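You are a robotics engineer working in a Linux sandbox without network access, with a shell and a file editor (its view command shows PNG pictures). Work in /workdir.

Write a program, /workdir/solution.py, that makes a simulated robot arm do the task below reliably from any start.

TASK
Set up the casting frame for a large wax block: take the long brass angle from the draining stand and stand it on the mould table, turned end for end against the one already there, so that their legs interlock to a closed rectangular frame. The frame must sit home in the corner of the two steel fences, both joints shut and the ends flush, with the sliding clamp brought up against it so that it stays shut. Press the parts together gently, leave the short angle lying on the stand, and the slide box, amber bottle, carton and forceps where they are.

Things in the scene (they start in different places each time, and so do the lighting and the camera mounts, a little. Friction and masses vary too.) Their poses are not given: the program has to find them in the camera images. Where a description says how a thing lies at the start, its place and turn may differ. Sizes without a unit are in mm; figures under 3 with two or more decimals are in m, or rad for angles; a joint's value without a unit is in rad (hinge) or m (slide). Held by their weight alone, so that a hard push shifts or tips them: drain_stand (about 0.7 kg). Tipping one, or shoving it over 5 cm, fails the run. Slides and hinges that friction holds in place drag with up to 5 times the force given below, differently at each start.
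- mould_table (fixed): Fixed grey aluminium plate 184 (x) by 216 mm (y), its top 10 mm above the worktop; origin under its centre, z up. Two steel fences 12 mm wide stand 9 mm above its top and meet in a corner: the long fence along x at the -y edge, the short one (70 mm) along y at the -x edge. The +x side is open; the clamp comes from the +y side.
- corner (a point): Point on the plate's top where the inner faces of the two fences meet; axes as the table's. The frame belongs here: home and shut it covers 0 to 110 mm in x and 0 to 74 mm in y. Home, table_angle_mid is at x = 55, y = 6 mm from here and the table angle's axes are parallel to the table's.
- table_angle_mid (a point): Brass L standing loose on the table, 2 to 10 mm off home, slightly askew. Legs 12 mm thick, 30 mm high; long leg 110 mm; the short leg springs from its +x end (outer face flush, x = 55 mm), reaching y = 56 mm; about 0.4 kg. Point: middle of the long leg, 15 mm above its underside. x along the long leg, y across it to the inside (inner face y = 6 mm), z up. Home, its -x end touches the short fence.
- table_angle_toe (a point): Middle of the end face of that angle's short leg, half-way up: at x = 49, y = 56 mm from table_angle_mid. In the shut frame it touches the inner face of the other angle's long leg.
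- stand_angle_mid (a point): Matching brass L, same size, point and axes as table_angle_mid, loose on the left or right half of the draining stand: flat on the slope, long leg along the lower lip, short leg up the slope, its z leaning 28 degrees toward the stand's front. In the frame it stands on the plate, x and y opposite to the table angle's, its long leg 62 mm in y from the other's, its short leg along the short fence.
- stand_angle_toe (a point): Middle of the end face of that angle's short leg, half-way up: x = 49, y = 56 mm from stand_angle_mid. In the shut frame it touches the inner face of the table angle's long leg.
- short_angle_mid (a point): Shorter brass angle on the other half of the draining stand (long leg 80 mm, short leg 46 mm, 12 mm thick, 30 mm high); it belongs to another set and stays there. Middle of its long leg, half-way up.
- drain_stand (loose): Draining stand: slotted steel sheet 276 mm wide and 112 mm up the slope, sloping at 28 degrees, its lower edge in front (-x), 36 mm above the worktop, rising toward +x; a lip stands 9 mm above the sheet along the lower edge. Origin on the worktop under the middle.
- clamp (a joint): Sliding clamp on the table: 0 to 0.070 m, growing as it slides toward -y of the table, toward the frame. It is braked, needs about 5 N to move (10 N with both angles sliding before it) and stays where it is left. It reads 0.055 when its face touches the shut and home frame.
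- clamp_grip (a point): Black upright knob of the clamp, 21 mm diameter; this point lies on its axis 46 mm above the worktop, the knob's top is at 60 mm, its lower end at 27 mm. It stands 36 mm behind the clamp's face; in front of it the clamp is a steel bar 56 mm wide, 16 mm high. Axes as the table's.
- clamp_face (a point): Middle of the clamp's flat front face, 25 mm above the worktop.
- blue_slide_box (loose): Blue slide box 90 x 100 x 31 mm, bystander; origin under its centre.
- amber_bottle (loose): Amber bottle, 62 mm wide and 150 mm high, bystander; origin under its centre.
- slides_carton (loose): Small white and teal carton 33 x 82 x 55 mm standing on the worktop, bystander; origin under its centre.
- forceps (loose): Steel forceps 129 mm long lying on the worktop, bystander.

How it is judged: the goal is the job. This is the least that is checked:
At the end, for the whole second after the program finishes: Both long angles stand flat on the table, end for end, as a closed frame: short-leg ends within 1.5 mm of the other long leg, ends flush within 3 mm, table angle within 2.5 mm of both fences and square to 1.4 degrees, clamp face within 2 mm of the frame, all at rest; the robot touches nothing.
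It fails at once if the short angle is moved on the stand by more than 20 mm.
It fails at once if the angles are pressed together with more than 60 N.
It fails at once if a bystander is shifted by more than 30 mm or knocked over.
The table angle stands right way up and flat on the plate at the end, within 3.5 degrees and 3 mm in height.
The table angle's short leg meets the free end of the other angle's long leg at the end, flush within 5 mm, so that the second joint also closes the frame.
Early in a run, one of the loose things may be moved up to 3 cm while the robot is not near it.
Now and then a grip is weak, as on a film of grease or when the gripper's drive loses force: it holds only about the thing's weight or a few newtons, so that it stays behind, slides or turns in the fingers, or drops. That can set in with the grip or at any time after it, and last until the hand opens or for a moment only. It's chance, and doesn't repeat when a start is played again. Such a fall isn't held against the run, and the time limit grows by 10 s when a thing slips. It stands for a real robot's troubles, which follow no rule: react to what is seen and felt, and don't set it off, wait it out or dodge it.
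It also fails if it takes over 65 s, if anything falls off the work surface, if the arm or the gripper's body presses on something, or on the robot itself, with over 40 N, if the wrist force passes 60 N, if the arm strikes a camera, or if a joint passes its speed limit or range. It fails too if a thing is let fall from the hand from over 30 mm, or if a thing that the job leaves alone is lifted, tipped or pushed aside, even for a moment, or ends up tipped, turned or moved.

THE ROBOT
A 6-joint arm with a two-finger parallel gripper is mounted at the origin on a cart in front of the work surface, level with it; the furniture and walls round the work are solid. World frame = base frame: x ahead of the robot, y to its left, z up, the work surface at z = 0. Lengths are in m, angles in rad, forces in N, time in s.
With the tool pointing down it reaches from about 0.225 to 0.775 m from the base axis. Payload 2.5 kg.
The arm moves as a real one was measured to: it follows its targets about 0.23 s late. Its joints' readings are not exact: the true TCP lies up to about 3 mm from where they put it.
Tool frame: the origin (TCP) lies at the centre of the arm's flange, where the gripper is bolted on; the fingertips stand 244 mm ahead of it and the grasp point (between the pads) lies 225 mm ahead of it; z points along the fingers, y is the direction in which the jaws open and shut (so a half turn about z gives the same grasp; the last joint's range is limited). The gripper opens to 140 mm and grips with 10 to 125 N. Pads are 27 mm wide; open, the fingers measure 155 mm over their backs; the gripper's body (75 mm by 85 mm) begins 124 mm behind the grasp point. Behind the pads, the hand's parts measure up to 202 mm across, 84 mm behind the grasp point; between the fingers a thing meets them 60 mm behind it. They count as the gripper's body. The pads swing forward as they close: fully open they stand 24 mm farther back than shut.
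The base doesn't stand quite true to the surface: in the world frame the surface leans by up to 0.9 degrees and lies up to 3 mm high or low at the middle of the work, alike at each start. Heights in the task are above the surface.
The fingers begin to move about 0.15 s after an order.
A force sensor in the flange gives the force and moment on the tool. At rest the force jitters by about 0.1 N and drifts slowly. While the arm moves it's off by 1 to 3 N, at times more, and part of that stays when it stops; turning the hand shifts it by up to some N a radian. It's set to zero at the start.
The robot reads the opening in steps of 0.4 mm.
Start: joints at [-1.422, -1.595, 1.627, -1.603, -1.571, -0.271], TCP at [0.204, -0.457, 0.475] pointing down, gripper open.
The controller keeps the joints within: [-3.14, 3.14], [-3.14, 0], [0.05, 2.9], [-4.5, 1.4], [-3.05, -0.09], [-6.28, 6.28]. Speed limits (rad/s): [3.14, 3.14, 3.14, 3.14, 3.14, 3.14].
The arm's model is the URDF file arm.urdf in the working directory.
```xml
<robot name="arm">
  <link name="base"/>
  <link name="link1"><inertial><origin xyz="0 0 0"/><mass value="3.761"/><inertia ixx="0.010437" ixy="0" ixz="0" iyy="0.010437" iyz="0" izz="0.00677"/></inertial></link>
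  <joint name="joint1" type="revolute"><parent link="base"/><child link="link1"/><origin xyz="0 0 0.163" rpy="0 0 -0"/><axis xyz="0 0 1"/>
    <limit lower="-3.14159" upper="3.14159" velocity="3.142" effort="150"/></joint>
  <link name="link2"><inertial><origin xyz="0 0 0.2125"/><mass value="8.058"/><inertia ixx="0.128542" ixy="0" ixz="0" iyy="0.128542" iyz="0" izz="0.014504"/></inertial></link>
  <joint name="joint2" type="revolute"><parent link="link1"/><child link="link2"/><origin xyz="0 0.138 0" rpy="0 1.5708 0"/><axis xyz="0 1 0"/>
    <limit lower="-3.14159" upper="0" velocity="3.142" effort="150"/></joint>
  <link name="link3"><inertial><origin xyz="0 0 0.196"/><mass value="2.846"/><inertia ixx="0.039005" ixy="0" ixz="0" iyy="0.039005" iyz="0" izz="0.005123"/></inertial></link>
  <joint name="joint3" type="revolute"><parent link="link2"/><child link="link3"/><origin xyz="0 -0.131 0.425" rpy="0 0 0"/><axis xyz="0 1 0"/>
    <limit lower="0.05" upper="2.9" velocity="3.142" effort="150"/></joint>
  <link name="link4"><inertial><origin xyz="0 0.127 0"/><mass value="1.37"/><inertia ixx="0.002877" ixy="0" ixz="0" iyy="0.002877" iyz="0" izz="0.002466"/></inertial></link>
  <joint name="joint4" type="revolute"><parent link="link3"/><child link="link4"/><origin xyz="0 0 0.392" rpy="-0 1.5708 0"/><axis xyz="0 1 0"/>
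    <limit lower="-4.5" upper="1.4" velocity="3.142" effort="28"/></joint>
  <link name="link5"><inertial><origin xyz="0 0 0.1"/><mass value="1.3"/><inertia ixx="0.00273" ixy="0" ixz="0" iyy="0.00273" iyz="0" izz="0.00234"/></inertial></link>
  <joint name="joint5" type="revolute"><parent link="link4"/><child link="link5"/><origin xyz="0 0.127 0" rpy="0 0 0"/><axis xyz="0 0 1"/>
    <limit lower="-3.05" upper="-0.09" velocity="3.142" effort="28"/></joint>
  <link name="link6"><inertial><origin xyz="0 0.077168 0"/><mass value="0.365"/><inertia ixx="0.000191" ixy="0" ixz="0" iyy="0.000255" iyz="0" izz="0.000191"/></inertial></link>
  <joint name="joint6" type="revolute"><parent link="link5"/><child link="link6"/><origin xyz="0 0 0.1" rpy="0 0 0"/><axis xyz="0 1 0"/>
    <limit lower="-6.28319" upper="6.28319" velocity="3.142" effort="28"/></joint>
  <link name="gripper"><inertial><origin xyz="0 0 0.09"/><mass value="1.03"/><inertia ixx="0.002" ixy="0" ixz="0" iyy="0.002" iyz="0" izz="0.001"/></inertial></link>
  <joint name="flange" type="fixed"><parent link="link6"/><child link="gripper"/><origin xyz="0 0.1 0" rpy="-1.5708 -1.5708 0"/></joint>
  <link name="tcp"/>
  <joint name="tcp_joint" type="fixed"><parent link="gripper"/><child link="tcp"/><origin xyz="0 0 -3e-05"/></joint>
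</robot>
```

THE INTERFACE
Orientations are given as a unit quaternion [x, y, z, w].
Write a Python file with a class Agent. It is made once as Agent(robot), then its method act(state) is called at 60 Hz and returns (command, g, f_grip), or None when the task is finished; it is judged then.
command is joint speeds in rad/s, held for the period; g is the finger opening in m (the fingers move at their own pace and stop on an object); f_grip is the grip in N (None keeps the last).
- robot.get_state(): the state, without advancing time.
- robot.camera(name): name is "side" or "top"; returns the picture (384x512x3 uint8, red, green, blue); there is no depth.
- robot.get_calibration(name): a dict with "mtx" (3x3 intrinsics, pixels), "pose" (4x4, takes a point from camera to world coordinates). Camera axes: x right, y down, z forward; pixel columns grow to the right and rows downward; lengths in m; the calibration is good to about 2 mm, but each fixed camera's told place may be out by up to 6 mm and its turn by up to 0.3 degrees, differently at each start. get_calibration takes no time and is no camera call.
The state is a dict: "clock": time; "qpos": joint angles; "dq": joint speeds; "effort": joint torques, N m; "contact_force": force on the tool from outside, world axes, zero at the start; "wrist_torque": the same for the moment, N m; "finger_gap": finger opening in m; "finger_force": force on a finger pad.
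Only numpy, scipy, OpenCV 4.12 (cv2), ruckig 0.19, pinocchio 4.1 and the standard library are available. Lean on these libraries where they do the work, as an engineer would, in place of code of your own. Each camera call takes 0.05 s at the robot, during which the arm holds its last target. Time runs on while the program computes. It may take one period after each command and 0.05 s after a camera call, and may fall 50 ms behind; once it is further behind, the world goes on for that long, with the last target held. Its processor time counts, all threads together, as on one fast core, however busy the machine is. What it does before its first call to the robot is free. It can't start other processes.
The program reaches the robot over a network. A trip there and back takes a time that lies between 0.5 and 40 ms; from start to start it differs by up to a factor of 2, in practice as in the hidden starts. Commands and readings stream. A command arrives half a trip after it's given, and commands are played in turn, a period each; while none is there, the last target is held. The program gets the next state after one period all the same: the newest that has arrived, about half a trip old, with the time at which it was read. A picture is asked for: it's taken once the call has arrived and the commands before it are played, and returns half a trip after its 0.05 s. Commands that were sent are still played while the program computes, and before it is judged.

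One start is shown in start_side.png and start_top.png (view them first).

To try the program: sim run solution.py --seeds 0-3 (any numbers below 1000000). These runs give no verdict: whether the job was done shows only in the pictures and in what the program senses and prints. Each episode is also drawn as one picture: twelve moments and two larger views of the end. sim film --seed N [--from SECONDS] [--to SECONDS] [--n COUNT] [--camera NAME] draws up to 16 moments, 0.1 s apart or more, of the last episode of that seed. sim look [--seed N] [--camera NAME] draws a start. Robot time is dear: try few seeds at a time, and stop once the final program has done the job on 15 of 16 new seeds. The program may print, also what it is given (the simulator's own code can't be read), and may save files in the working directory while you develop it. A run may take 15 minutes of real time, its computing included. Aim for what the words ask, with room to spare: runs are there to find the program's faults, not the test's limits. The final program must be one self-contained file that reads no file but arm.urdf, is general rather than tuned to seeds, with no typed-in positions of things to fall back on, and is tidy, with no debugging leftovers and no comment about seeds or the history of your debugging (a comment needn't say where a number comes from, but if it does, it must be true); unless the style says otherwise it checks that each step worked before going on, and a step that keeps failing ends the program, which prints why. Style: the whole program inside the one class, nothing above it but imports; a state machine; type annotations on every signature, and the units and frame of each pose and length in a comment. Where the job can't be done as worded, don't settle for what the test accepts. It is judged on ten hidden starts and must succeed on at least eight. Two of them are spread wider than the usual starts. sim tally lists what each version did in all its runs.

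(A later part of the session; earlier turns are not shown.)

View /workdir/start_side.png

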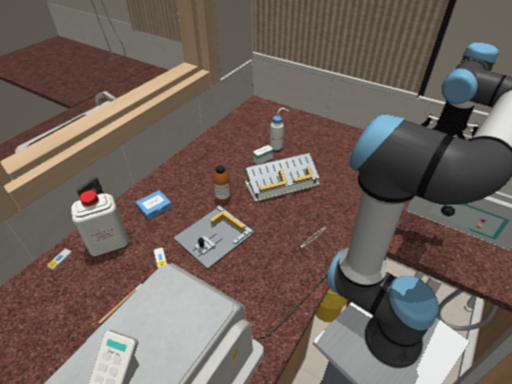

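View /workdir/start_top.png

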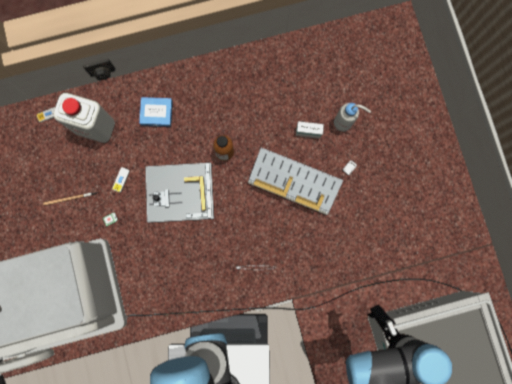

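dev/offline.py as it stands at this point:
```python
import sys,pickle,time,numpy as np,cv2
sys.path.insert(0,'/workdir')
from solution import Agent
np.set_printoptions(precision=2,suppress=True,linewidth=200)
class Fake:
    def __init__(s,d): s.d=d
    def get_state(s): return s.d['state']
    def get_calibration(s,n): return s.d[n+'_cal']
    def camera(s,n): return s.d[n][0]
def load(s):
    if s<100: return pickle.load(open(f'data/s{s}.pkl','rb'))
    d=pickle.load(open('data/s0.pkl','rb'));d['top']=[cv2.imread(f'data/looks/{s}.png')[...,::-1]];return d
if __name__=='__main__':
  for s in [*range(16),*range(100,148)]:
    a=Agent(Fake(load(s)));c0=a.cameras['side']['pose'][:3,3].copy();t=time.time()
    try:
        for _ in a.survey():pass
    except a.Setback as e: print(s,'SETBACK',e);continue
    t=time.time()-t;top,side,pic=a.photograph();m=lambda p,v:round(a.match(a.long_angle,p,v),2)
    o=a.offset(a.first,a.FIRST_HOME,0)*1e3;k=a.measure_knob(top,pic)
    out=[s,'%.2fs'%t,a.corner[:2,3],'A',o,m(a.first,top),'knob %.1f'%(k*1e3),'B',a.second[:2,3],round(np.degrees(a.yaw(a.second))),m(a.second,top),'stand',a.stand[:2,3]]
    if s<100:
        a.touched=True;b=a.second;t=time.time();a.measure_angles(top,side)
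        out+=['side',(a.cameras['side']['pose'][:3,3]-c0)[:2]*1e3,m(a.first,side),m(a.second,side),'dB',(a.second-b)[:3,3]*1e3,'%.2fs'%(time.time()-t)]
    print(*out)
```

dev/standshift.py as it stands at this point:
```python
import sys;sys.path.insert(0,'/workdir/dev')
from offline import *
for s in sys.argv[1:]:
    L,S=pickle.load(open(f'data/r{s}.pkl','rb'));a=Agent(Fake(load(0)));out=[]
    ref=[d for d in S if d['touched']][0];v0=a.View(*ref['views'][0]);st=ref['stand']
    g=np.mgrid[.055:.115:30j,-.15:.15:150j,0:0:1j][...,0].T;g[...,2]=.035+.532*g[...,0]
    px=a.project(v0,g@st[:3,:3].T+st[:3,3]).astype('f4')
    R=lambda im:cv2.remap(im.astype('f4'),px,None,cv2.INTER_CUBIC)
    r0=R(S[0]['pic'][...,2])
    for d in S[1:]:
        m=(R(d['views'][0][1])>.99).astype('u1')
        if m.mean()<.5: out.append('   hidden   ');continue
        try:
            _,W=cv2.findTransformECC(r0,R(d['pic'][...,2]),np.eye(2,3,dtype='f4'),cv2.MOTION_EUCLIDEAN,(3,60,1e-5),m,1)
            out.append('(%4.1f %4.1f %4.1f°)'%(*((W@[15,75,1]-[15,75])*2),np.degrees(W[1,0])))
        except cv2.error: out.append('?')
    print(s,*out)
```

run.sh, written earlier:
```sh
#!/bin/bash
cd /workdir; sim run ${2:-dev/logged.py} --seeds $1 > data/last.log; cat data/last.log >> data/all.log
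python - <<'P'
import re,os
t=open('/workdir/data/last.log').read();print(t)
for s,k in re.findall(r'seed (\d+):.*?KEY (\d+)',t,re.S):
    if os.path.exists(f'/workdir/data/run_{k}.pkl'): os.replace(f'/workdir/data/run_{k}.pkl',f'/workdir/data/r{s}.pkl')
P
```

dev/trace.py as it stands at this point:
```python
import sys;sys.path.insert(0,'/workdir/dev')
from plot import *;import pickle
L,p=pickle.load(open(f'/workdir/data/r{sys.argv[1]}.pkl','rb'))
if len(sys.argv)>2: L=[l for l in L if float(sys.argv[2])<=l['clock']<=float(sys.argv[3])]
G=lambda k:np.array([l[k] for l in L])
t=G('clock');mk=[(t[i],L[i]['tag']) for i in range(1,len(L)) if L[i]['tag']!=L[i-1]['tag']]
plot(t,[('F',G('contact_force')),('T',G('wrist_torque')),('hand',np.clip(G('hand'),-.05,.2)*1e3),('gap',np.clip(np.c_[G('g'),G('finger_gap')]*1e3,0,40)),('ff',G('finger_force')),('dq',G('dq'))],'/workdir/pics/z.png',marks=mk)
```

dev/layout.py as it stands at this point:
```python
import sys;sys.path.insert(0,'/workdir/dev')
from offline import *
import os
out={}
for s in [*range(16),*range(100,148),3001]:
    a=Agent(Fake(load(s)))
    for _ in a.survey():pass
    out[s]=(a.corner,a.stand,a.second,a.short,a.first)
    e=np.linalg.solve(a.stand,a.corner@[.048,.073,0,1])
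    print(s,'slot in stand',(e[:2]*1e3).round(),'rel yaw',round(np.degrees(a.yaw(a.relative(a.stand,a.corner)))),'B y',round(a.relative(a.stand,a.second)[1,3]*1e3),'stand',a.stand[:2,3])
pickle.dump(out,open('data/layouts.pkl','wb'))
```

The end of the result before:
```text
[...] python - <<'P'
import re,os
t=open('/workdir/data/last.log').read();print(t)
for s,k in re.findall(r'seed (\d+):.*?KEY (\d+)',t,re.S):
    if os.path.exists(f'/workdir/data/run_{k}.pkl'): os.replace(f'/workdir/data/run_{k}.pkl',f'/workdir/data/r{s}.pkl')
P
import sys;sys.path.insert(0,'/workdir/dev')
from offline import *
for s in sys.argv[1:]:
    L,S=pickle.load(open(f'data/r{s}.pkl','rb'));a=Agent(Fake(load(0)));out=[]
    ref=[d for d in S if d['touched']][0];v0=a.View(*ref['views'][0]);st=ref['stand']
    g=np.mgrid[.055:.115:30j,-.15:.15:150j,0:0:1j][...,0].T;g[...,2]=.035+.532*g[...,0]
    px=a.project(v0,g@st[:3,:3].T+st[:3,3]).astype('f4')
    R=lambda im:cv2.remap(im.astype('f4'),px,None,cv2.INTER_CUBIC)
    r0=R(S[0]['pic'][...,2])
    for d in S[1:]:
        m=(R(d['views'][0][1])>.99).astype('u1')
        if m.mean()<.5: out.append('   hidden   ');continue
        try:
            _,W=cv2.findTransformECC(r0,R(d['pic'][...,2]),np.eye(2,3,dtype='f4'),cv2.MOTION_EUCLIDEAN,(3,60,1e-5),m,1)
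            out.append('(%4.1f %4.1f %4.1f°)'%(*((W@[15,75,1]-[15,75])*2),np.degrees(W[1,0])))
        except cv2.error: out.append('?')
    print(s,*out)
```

```bash
cd /workdir && export OMP_NUM_THREADS=1; cat > dev/routes.py <<'E'
import sys;sys.path.insert(0,'/workdir/dev')
from offline import *
Ls=pickle.load(open('data/layouts.pkl','rb'));T=[]
for s in [*range(100,147),3001]:
    d=load(s);a=Agent(Fake(d));top,_,pic=a.photograph();c,st,B,_,_=Ls[s];im=np.ascontiguousarray(pic[...,::-1].astype('u1'))
    g=c@[.048,.073,0,1];e=np.linalg.solve(st,g);b=np.linalg.solve(st,B[:,3])
    R=[B[:,3],st@[-.1,b[1],0,1]]+([st@[-.1,np.clip(e[1],-.23,.23),0,1]] if e[0]>-.1 else [])+[g]
    P=np.array(R)[:,:3];P[:,2]=.07;px=a.project(top,P).round().astype('i4')
    o=im.copy();cv2.polylines(o,[px],False,(0,255,0),int(2*.07*np.linalg.norm(a.project(top,P[0]+[.1,0,0])-a.project(top,P[0]))/.1))
    im=cv2.addWeighted(im,.85,o,.15,0)[90:330,110:390];im=cv2.resize(im,(196,168),interpolation=cv2.INTER_AREA);cv2.putText(im,str(s),(2,12),0,.4,(0,255,255));T.append(im)
cv2.imwrite('pics/routes.png',np.vstack([np.hstack(T[i:i+8]) for i in range(0,48,8)]))
E
python dev/routes.py
```

View /workdir/pics/routes.png

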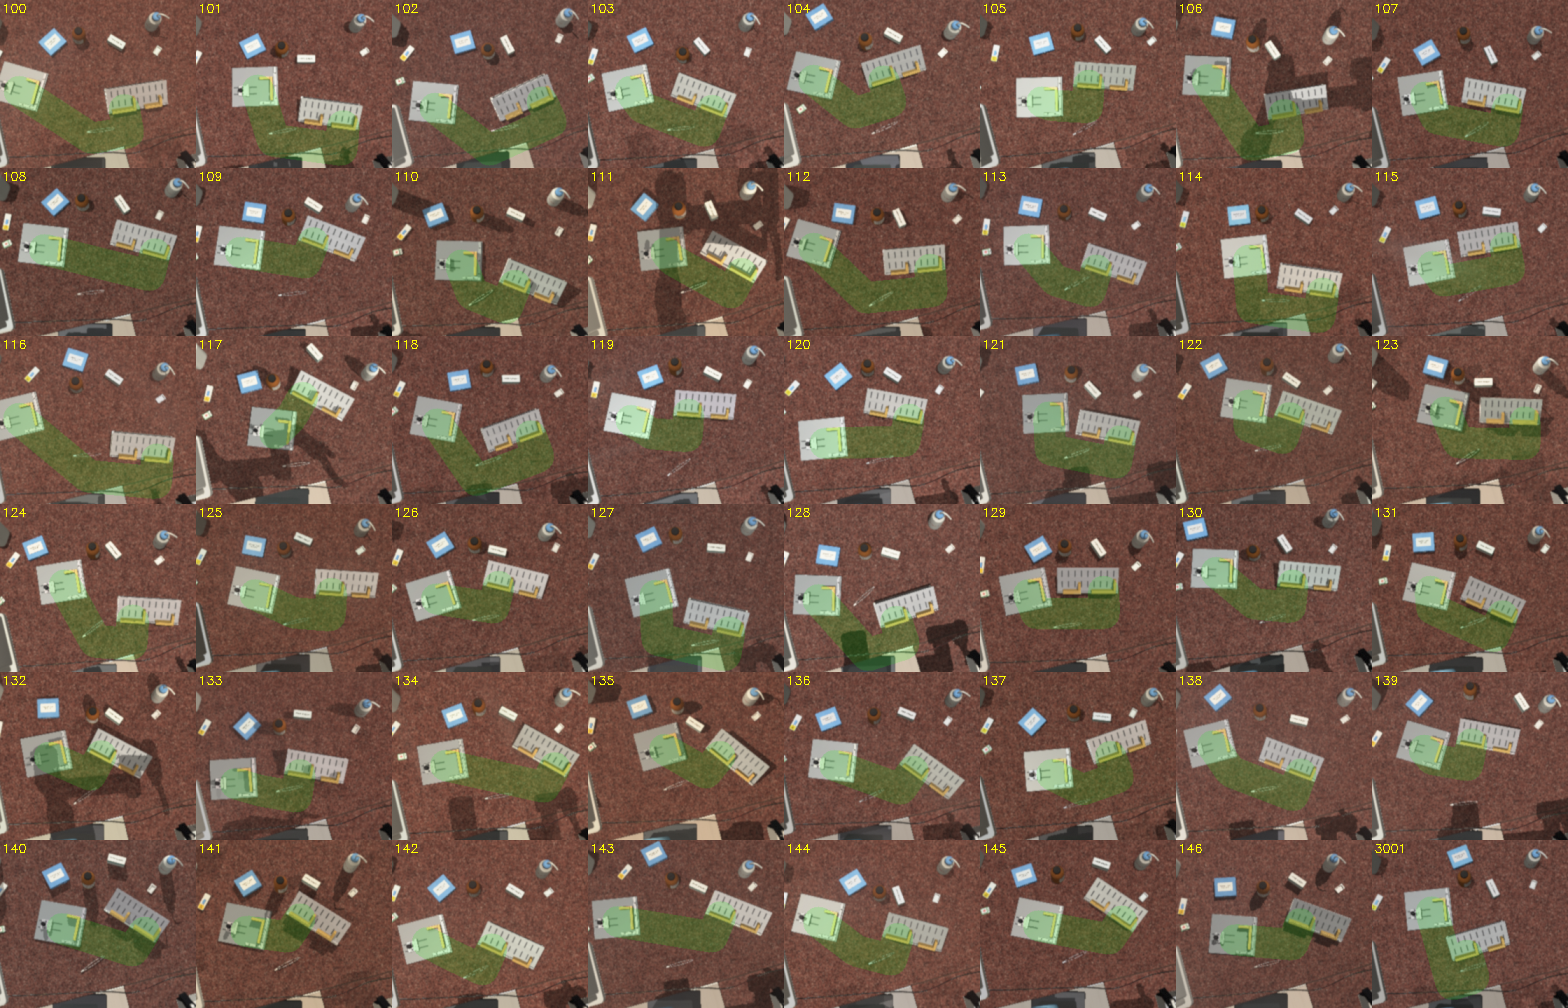

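```bash
cd /workdir && export OMP_NUM_THREADS=1; dev/run.sh 3001; python dev/standshift.py 3001; sim film --seed 3001 --from 19 --to 27 --n 16 --camera side
```

```text
seed 3001: ran (47.73 s, 1.48 s of it while the program computed)
  peaks (forces smoothed over 0.04 s; joint_speed as a share of its limit): {'wrist_N': 24.02, 'joint_speed': 0.63}
  printed:
    KEY 5092
      0.0 s  find the table and the angles
      0.0 s  inspect the work
      2.5 s  seat the table angle
             push plate: -2.6 mm (thr 1.0 N)
             push long fence: 3.6 mm (thr 6.0 N)
             push short fence: 3.2 mm (thr 3.0 N)
             push short fence: 0.1 mm (thr 6.0 N)
     13.0 s  inspect the work
     15.7 s  off home (x mm, y mm, mrad): first [ 0.   1.3 -4.7], second away
     15.7 s  grasp the second angle
             B [423.5 -70.4  49.4] [-72.6   0.   28. ] match [0.97, 0.91] moved [0. 0. 0.]
             first touch gap 16.4 (order 3.9), held 9.2
     19.8 s  carry the second angle
             landed hand z 44.1
             carry ff 0.0..49.5 gap 9.2..27.9
     20.7 s  setback: the grip went weak, so the angle was put back
     20.7 s  back away
     21.1 s  inspect the work
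     22.9 s  off home (x mm, y mm, mrad): first [ 0.   1.3 -5.4], second away
     22.9 s  grasp the second angle
             B [423.8 -70.2  49.4] [-72.8   0.   28. ] match [0.96, 0.91] moved [-0.1  0.2 -2.1]
             first touch gap 16.4 (order 3.9), held 9.2
     27.8 s  carry the second angle
             carry ff 48.7..49.0 gap 9.2..9.2
     31.8 s  set the second angle down
             landed hand z 14.4
     35.2 s  seat the second angle
             push short fence: 0.2 mm (thr 6.0 N)
             push table angle: 0.2 mm (thr 8.0 N)
     37.9 s  inspect the work
     39.6 s  off home (x mm, y mm, mrad): first [0. 1. 1.], second [0.5 0.3 0.3]
     39.6 s  bring up the clamp
             push frame: 0.4 mm (thr 19.5 N)
     44.1 s  clamp stopped +0.4 mm from the shut position
     44.3 s  inspect the work
     46.1 s  off home (x mm, y mm, mrad): first [0.  1.  1.3], second [ 0.6  0.2 -0.9]
     46.1 s  done
seed 3001 drawn, picture: /workdir/pics/film_66_3001.png
1 run

3001    hidden    ( 0.0 -0.0  0.0°) ( 0.2 -0.1 -0.0°)    hidden       hidden   
picture: /workdir/pics/part_3_3001.png
```

View /workdir/pics/film_66_3001.png

```bash
cd /workdir && export OMP_NUM_THREADS=1; cat dev/ends.py; python dev/ends.py 3001
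```

View /workdir/pics/m.png

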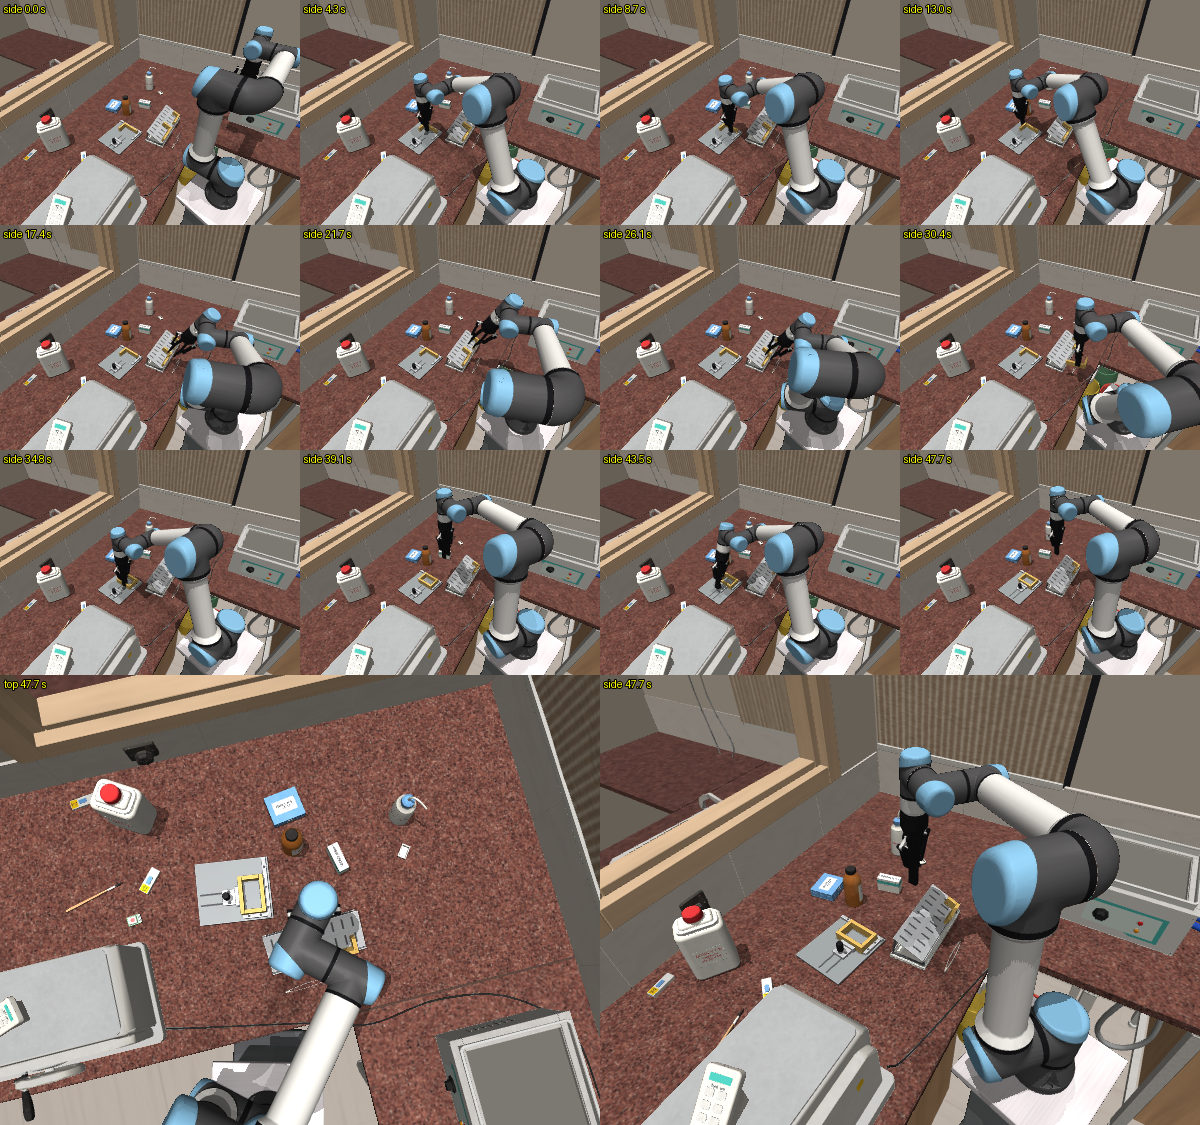

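```text
import sys,glob,cv2,numpy as np,subprocess,re
t=[]
for s in sys.argv[1:]:
    f=sorted(glob.glob(f'pics/film_*_{s}.png'))[-1];im=cv2.imread(f)[675:]
    p=re.search(r'/\S+png',subprocess.run(['sim','look','--seed',s,'--camera','top'],capture_output=True,text=True).stdout).group(0)
    st=cv2.resize(cv2.imread(p),(600,450),interpolation=cv2.INTER_CUBIC)
    c=lambda i:cv2.resize(i[115:335,110:440],None,fx=1.45,fy=1.45,interpolation=cv2.INTER_CUBIC)
    t.append(cv2.putText(np.hstack([c(st),c(im[:,:600])]),s+' start | end',(5,18),0,.6,(255,255,255),2))
cv2.imwrite('pics/m.png',np.vstack([np.hstack(t[i:i+2]) for i in range(0,len(t),2)]))
```

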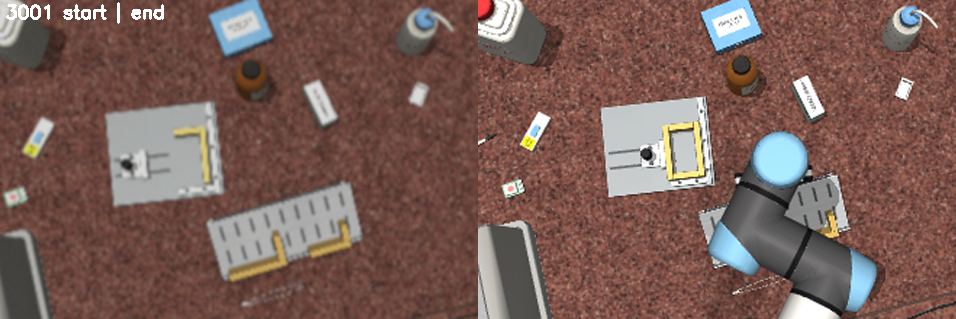

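```bash
cd /workdir && export OMP_NUM_THREADS=1; md5sum solution.py; sim run solution.py --seeds 4000-4007 | tee data/final4.log | grep -vE "  (find the|inspect the|seat the|carry the|set the|bring up|printed|grasp the)|drawn|second away"; python dev/ends.py 4000 4001 4002 4003 4004 4005 4006 4007
```

View /workdir/pics/m.png

```text
6fc46e607663526ae64c3c0004e5b95a  solution.py
seed 4000: ran (37.44 s, 0.67 s of it while the program computed)
  peaks (forces smoothed over 0.04 s; joint_speed as a share of its limit): {'wrist_N': 25.33, 'joint_speed': 0.49}
     29.9 s  off home (x mm, y mm, mrad): first [0.2 0.8 3.6], second [ 0.1  0.4 -1.8]
     34.1 s  clamp stopped +0.4 mm from the shut position
     36.0 s  off home (x mm, y mm, mrad): first [0.2 0.7 4. ], second [ 0.1  0.4 -1.2]
     36.0 s  done
seed 4001: ran (37.37 s, 0.62 s of it while the program computed)
  peaks (forces smoothed over 0.04 s; joint_speed as a share of its limit): {'wrist_N': 24.76, 'joint_speed': 0.67}
     29.7 s  off home (x mm, y mm, mrad): first [0.  0.7 0.8], second [0.3 0.2 2. ]
     33.9 s  clamp stopped +0.6 mm from the shut position
     35.9 s  off home (x mm, y mm, mrad): first [0.  0.7 0.5], second [0.4 0.1 1.7]
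     35.9 s  done
seed 4002: ran (38.5 s, 0.7 s of it while the program computed)
  peaks (forces smoothed over 0.04 s; joint_speed as a share of its limit): {'wrist_N': 27.27, 'joint_speed': 0.63}
     30.5 s  off home (x mm, y mm, mrad): first [0.  0.7 0.9], second [0.3 0.4 1.1]
     34.9 s  clamp stopped +0.3 mm from the shut position
     37.0 s  off home (x mm, y mm, mrad): first [0.  0.7 0.7], second [0.3 0.4 1.9]
     37.0 s  done
seed 4003: ran (36.62 s, 0.62 s of it while the program computed)
  peaks (forces smoothed over 0.04 s; joint_speed as a share of its limit): {'wrist_N': 24.75, 'joint_speed': 0.66}
     28.8 s  off home (x mm, y mm, mrad): first [ 0.   1.  -3.7], second [ 0.8  0.5 -5.8]
     33.1 s  clamp stopped +0.3 mm from the shut position
     35.1 s  off home (x mm, y mm, mrad): first [ 0.1  1.  -2.9], second [ 1.1  0.4 -5.7]
     35.1 s  done
seed 4004: ran (38.75 s, 0.65 s of it while the program computed)
  peaks (forces smoothed over 0.04 s; joint_speed as a share of its limit): {'wrist_N': 29.41, 'joint_speed': 0.59}
     31.1 s  off home (x mm, y mm, mrad): first [ 0.1  0.4 -0.1], second [0.2 0.1 0.9]
     35.4 s  clamp stopped +0.4 mm from the shut position
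     37.2 s  off home (x mm, y mm, mrad): first [0.1 0.4 0.2], second [0.2 0.2 0.6]
     37.2 s  done
seed 4005: ran (37.51 s, 0.57 s of it while the program computed)
  peaks (forces smoothed over 0.04 s; joint_speed as a share of its limit): {'wrist_N': 24.13, 'joint_speed': 0.63}
     29.7 s  off home (x mm, y mm, mrad): first [ 0.   1.2 -1.6], second [ 0.5  0.6 -6.4]
     34.0 s  clamp stopped +0.3 mm from the shut position
     36.0 s  off home (x mm, y mm, mrad): first [ 0.   1.2 -2.6], second [ 0.5  0.4 -6.2]
     36.0 s  done
seed 4006: ran (46.08 s, 1.41 s of it while the program computed)
  peaks (forces smoothed over 0.04 s; joint_speed as a share of its limit): {'wrist_N': 29.35, 'joint_speed': 0.76}
     21.3 s  setback: the grip went weak, so the angle was put back
     21.3 s  back away
     38.5 s  off home (x mm, y mm, mrad): first [0.  0.2 0.9], second [ 0.1 -0.   0.8]
     42.7 s  clamp stopped +0.2 mm from the shut position
     44.6 s  off home (x mm, y mm, mrad): first [0.  0.2 1.1], second [ 0.1 -0.2  0.8]
     44.6 s  done
seed 4007: ran (38.48 s, 0.68 s of it while the program computed)
  peaks (forces smoothed over 0.04 s; joint_speed as a share of its limit): {'wrist_N': 29.41, 'joint_speed': 0.67}
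     30.8 s  off home (x mm, y mm, mrad): first [ 0.   0.9 -2.7], second [ 1.   0.1 -2.6]
     35.0 s  clamp stopped +0.3 mm from the shut position
     37.0 s  off home (x mm, y mm, mrad): first [ 0.   0.9 -0.1], second [ 0.9  0.2 -0.1]
     37.0 s  done
8 run
```

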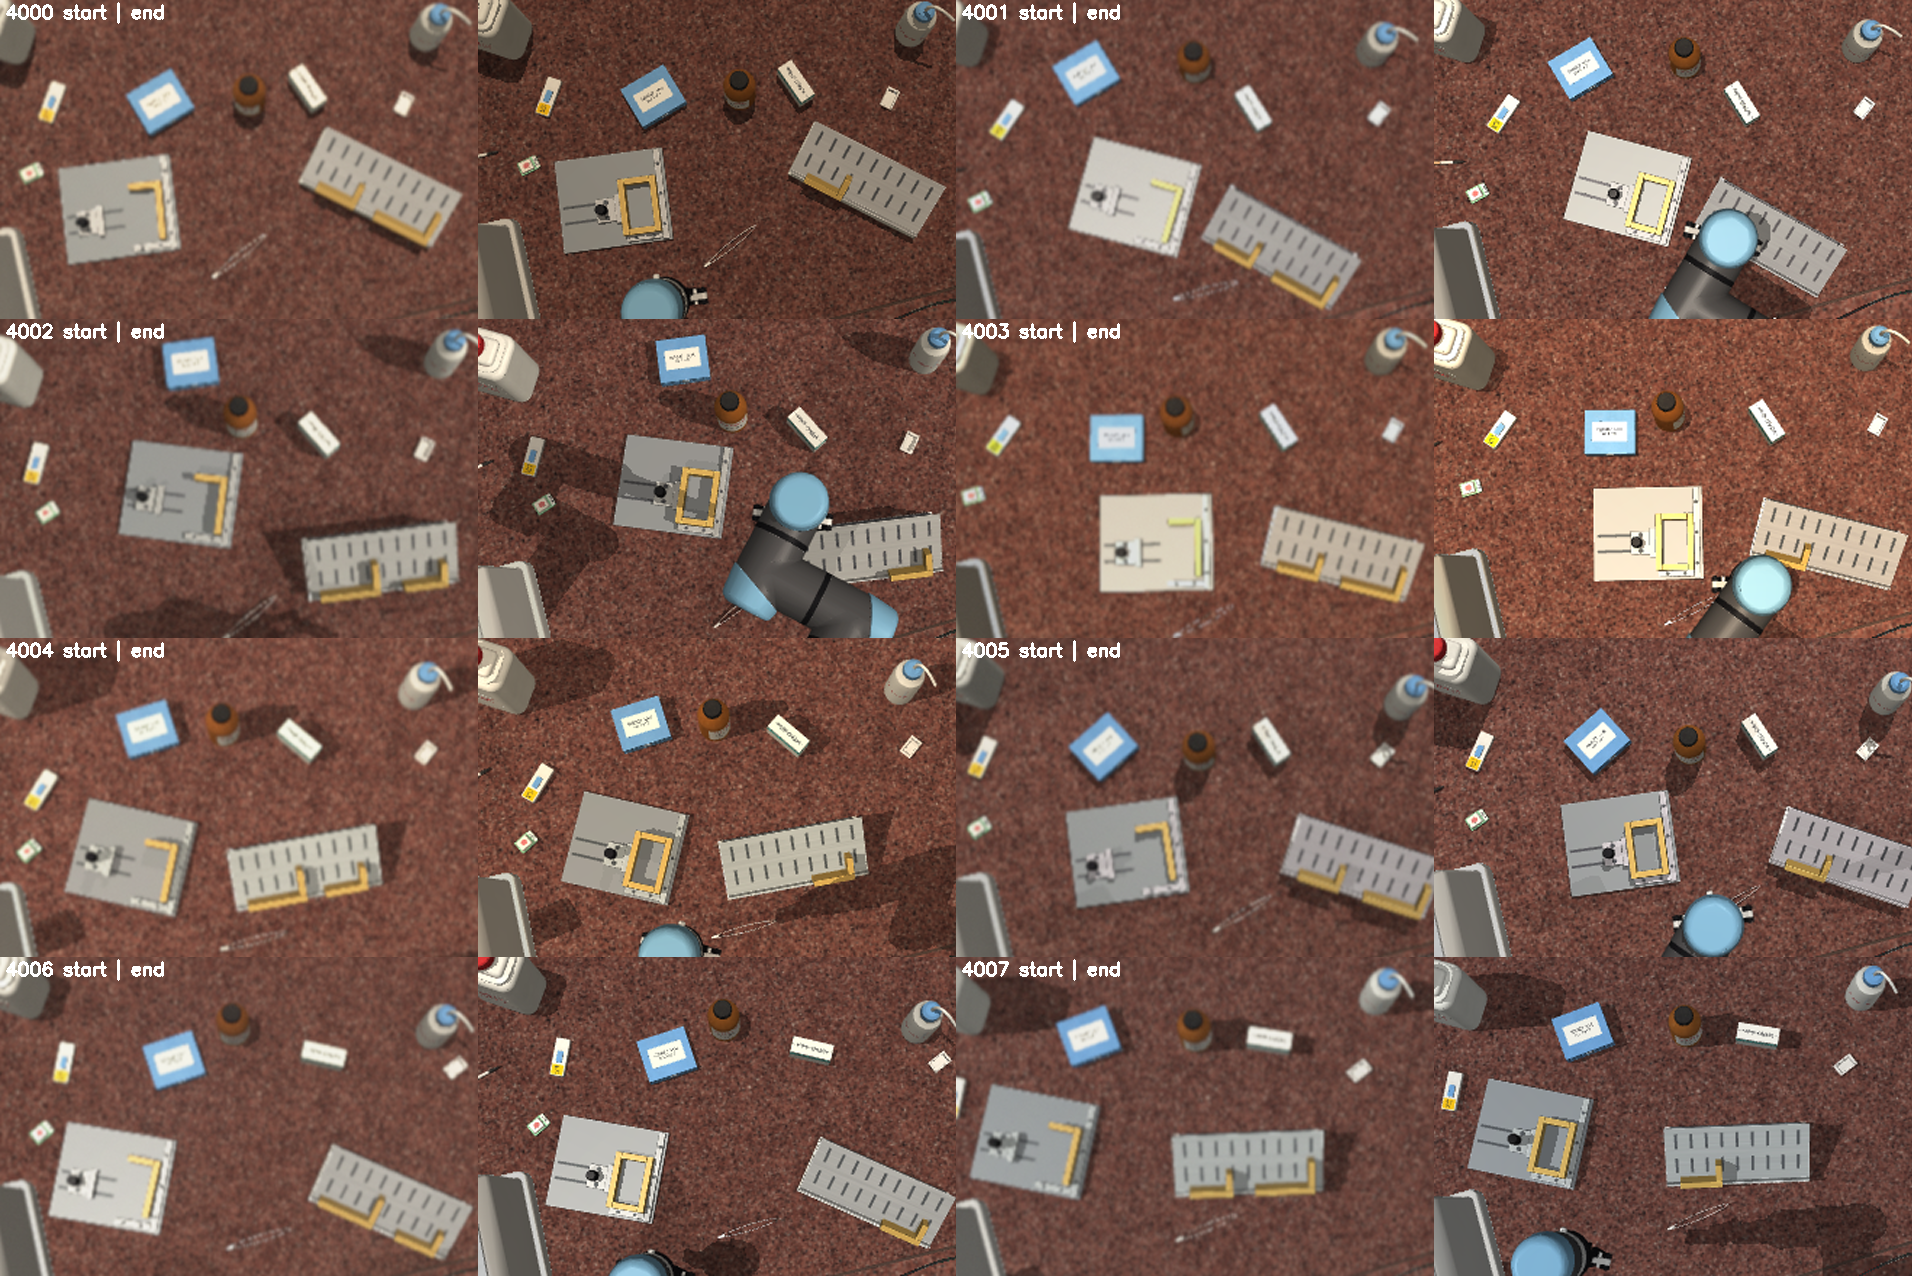

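```bash
cd /workdir && export OMP_NUM_THREADS=1; md5sum solution.py; sim run solution.py --seeds 4008-4015 | tee data/final5.log | grep -vE "  (find the|inspect the|seat the|carry the|set the|bring up|printed|grasp the)|drawn|second away"; python dev/ends.py 4008 4009 4010 4011 4012 4013 4014 4015
```

View /workdir/pics/m.png

```text
6fc46e607663526ae64c3c0004e5b95a  solution.py
seed 4008: ran (45.12 s, 1.47 s of it while the program computed)
  peaks (forces smoothed over 0.04 s; joint_speed as a share of its limit): {'wrist_N': 22.65, 'joint_speed': 0.63}
     20.8 s  setback: the grip went weak, so the angle was put back
     20.8 s  back away
     37.5 s  off home (x mm, y mm, mrad): first [ 0.   1.  -2.2], second [0.6 0.3 0.4]
     41.7 s  clamp stopped +0.2 mm from the shut position
     43.6 s  off home (x mm, y mm, mrad): first [0.  0.9 0. ], second [ 0.5 -0.   0.8]
     43.6 s  done
seed 4009: ran (39.38 s, 0.69 s of it while the program computed)
  peaks (forces smoothed over 0.04 s; joint_speed as a share of its limit): {'wrist_N': 27.42, 'joint_speed': 0.65}
     31.5 s  off home (x mm, y mm, mrad): first [0.6 0.4 7.8], second [0.3 0.3 2.3]
     35.9 s  clamp stopped +0.4 mm from the shut position
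     37.9 s  off home (x mm, y mm, mrad): first [0.6 0.4 7.5], second [0.3 0.3 2.3]
     37.9 s  done
seed 4010: ran (36.24 s, 0.7 s of it while the program computed)
  peaks (forces smoothed over 0.04 s; joint_speed as a share of its limit): {'wrist_N': 24.15, 'joint_speed': 0.67}
     28.4 s  off home (x mm, y mm, mrad): first [ 0.   1.6 -3.1], second [ 0.9  0.7 -6.1]
     32.8 s  clamp stopped +0.2 mm from the shut position
     34.8 s  off home (x mm, y mm, mrad): first [ 0.   1.6 -1.5], second [ 0.8  0.5 -6. ]
     34.8 s  done
seed 4011: ran (39.26 s, 0.65 s of it while the program computed)
  peaks (forces smoothed over 0.04 s; joint_speed as a share of its limit): {'wrist_N': 27.36, 'joint_speed': 0.53}
     31.5 s  off home (x mm, y mm, mrad): first [ 0.   0.8 -1.4], second [ 0.6  0.2 -2.4]
     35.8 s  clamp stopped +0.5 mm from the shut position
     37.8 s  off home (x mm, y mm, mrad): first [ 0.   0.8 -1.8], second [ 0.6  0.2 -1.9]
     37.8 s  done
seed 4012: ran (39.62 s, 0.66 s of it while the program computed)
  peaks (forces smoothed over 0.04 s; joint_speed as a share of its limit): {'wrist_N': 22.51, 'joint_speed': 0.62}
     31.8 s  off home (x mm, y mm, mrad): first [0.  0.8 2.1], second [0.3 0.3 2.3]
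     36.1 s  clamp stopped +0.4 mm from the shut position
     38.1 s  off home (x mm, y mm, mrad): first [0.  0.8 1.6], second [0.3 0.2 2.2]
     38.1 s  done
seed 4013: ran (37.44 s, 0.67 s of it while the program computed)
  peaks (forces smoothed over 0.04 s; joint_speed as a share of its limit): {'wrist_N': 25.37, 'joint_speed': 0.62}
     29.8 s  off home (x mm, y mm, mrad): first [ 0.   1.5 -1.7], second [0.4 1.1 0.6]
     34.1 s  clamp stopped +0.4 mm from the shut position
     36.0 s  off home (x mm, y mm, mrad): first [ 0.   1.5 -1.5], second [ 0.4  1.  -0.6]
     36.0 s  done
seed 4014: ran (36.93 s, 0.67 s of it while the program computed)
  peaks (forces smoothed over 0.04 s; joint_speed as a share of its limit): {'wrist_N': 22.04, 'joint_speed': 0.58}
     29.2 s  off home (x mm, y mm, mrad): first [0.2 0.6 6.2], second [ 0.4  0.4 -2.7]
     33.5 s  clamp stopped +0.3 mm from the shut position
     35.5 s  off home (x mm, y mm, mrad): first [0.2 0.6 4.5], second [ 0.4  0.1 -4.2]
     35.5 s  done
seed 4015: ran (36.37 s, 0.64 s of it while the program computed)
  peaks (forces smoothed over 0.04 s; joint_speed as a share of its limit): {'wrist_N': 23.86, 'joint_speed': 0.59}
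     28.6 s  off home (x mm, y mm, mrad): first [ 0.  1. -5.], second [0.7 0.2 3.2]
     32.9 s  clamp stopped +0.3 mm from the shut position
     34.9 s  off home (x mm, y mm, mrad): first [ 0.   1.  -5.5], second [0.7 0.1 2.1]
     34.9 s  done
8 run
```

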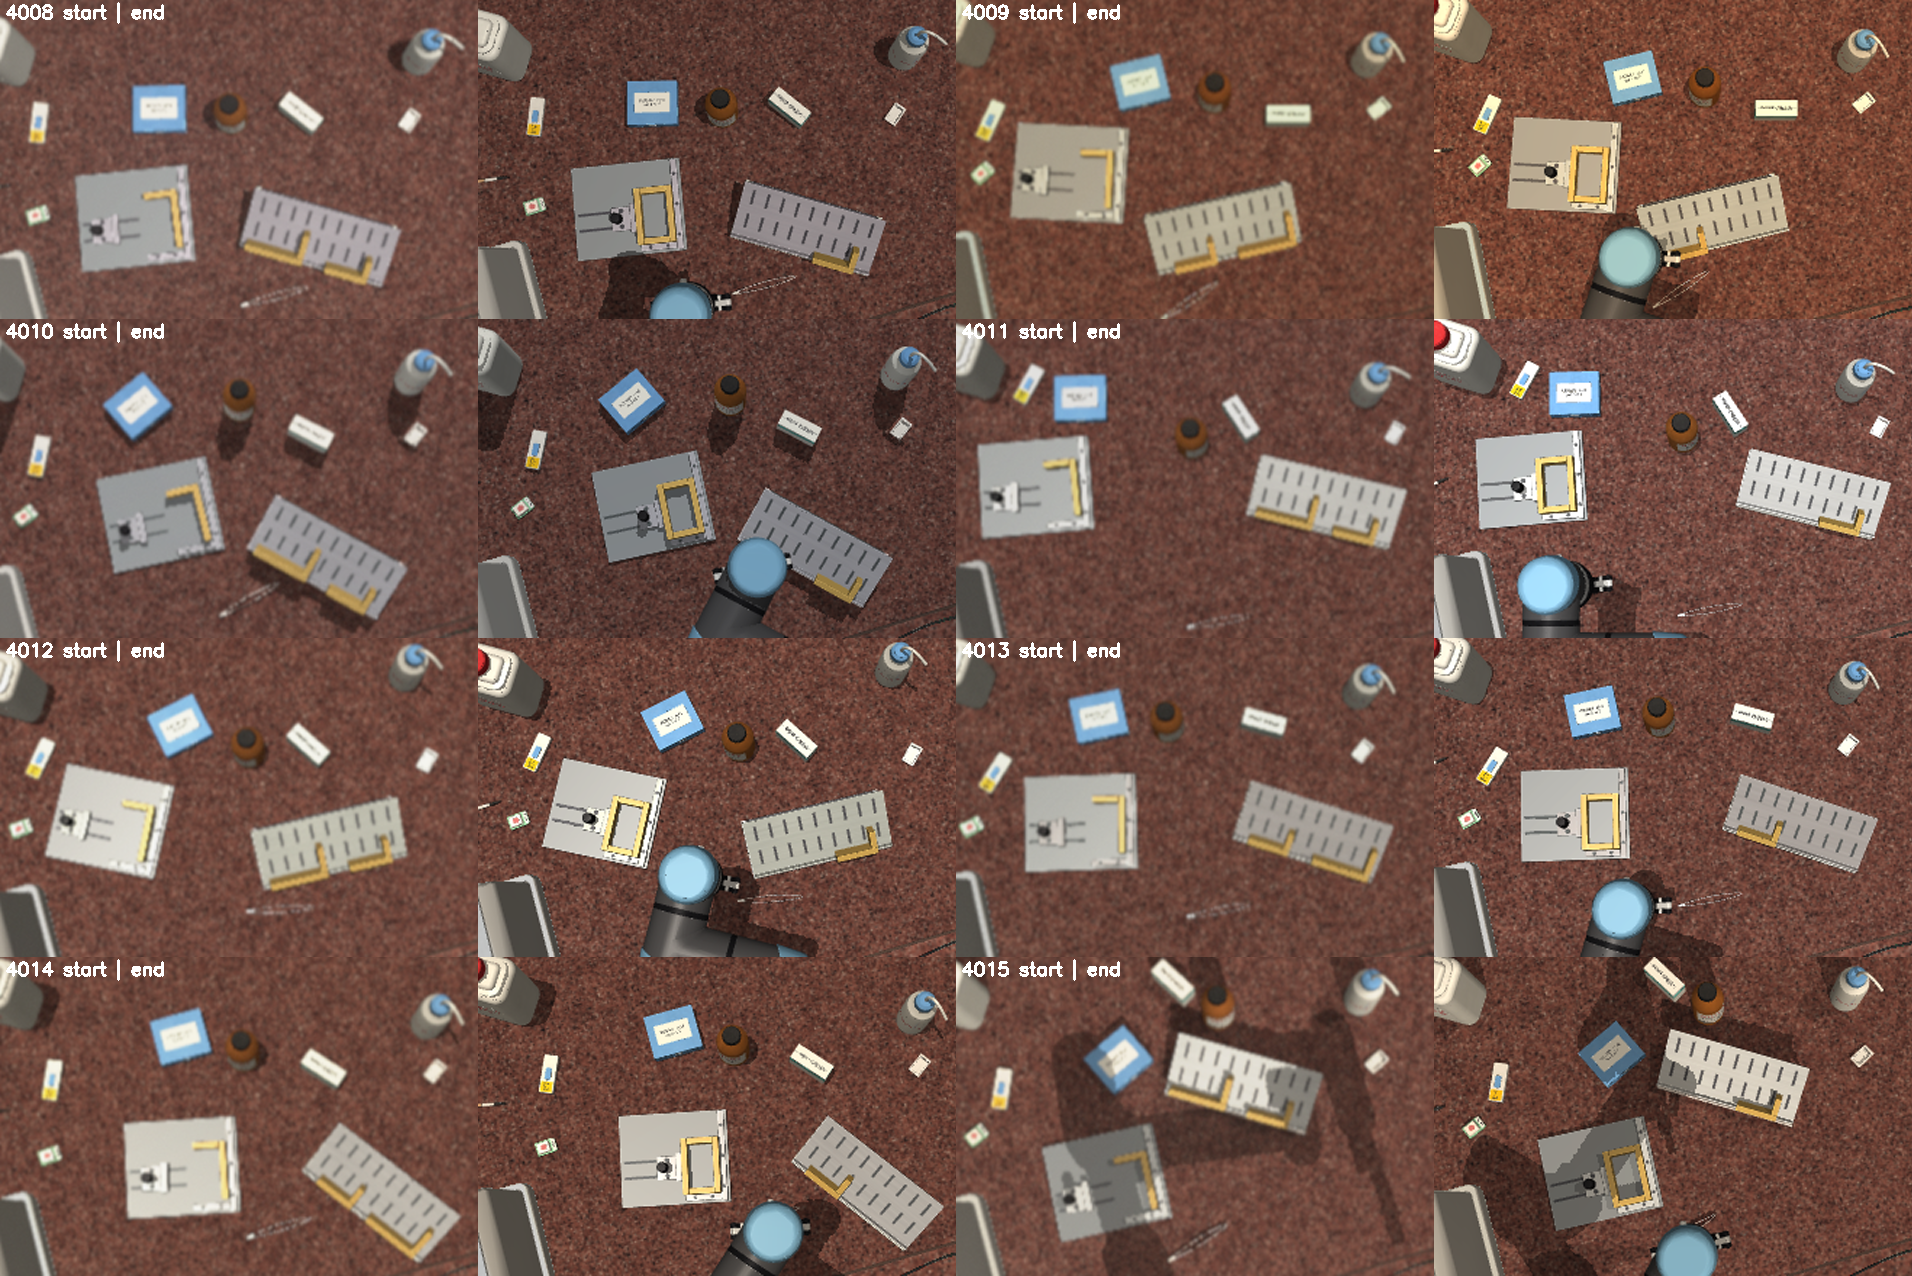

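```bash
cd /workdir && md5sum solution.py; awk 'length>100' solution.py; wc -l solution.py; grep -niE "seed|debug|todo|open\(|imwrite|pickle" solution.py; python - <<'E'
import ast
t=ast.parse(open('/workdir/solution.py').read())
print([type(n).__name__ for n in t.body])
print('unannotated:',[f.name for f in ast.walk(t) if isinstance(f,ast.FunctionDef) and (f.returns is None or any(a.annotation is None and a.arg!='self' for a in f.args.args+f.args.kwonlyargs))])
E
sim tally
```

```text
6fc46e607663526ae64c3c0004e5b95a  solution.py
1004 solution.py
['ImportFrom', 'ImportFrom', 'ImportFrom', 'Import', 'Import', 'Import', 'Import', 'ImportFrom', 'ClassDef']
unannotated: []
version 1, dev/capture.py: 16 runs, on seeds 0-15; peak wrist force 0 N, highest fall 0 mm, largest shift of a thing to be left alone 0 mm
version 2, dev/exp1.py: 1 runs, on seeds 5; peak wrist force 40 N, highest fall 0 mm, largest shift of a thing to be left alone 0 mm
version 3, dev/logged.py: 2 runs, on seeds 0; peak wrist force 24 N, highest fall 0 mm, largest shift of a thing to be left alone 1 mm
version 4, dev/logged.py: 6 runs, on seeds 1-6; peak wrist force 25 N, highest fall 6 mm, largest shift of a thing to be left alone 2 mm
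version 5, dev/dropper.py: 11 runs, on seeds 7-12,100,116-117,128; peak wrist force 25 N, highest fall 30 mm, largest shift of a thing to be left alone 3 mm
version 6, dev/flipper.py: 1 runs, on seeds 12; peak wrist force 18 N, highest fall 14 mm, largest shift of a thing to be left alone 3 mm
version 7, solution.py: 10 runs, on seeds 1000-1009; peak wrist force 24 N, highest fall 0 mm, largest shift of a thing to be left alone 2 mm
version 8, dev/weak.py: 1 runs, on seeds 14; peak wrist force 23 N, highest fall 0 mm, largest shift of a thing to be left alone 1 mm
version 9, solution.py: 8 runs, on seeds 2000-2007; peak wrist force 47 N, highest fall 0 mm, largest shift of a thing to be left alone 1 mm
version 10, dev/logged.py: 2 runs, on seeds 2007,3001; peak wrist force 26 N, highest fall 0 mm, largest shift of a thing to be left alone 1 mm
version 11, solution.py: 8 runs, on seeds 3000-3007; peak wrist force 29 N, highest fall 6 mm, largest shift of a thing to be left alone 22 mm
version 12, solution.py as it stands: 16 runs, on seeds 4000-4015; peak wrist force 29 N, highest fall 0 mm, largest shift of a thing to be left alone 2 mm
```

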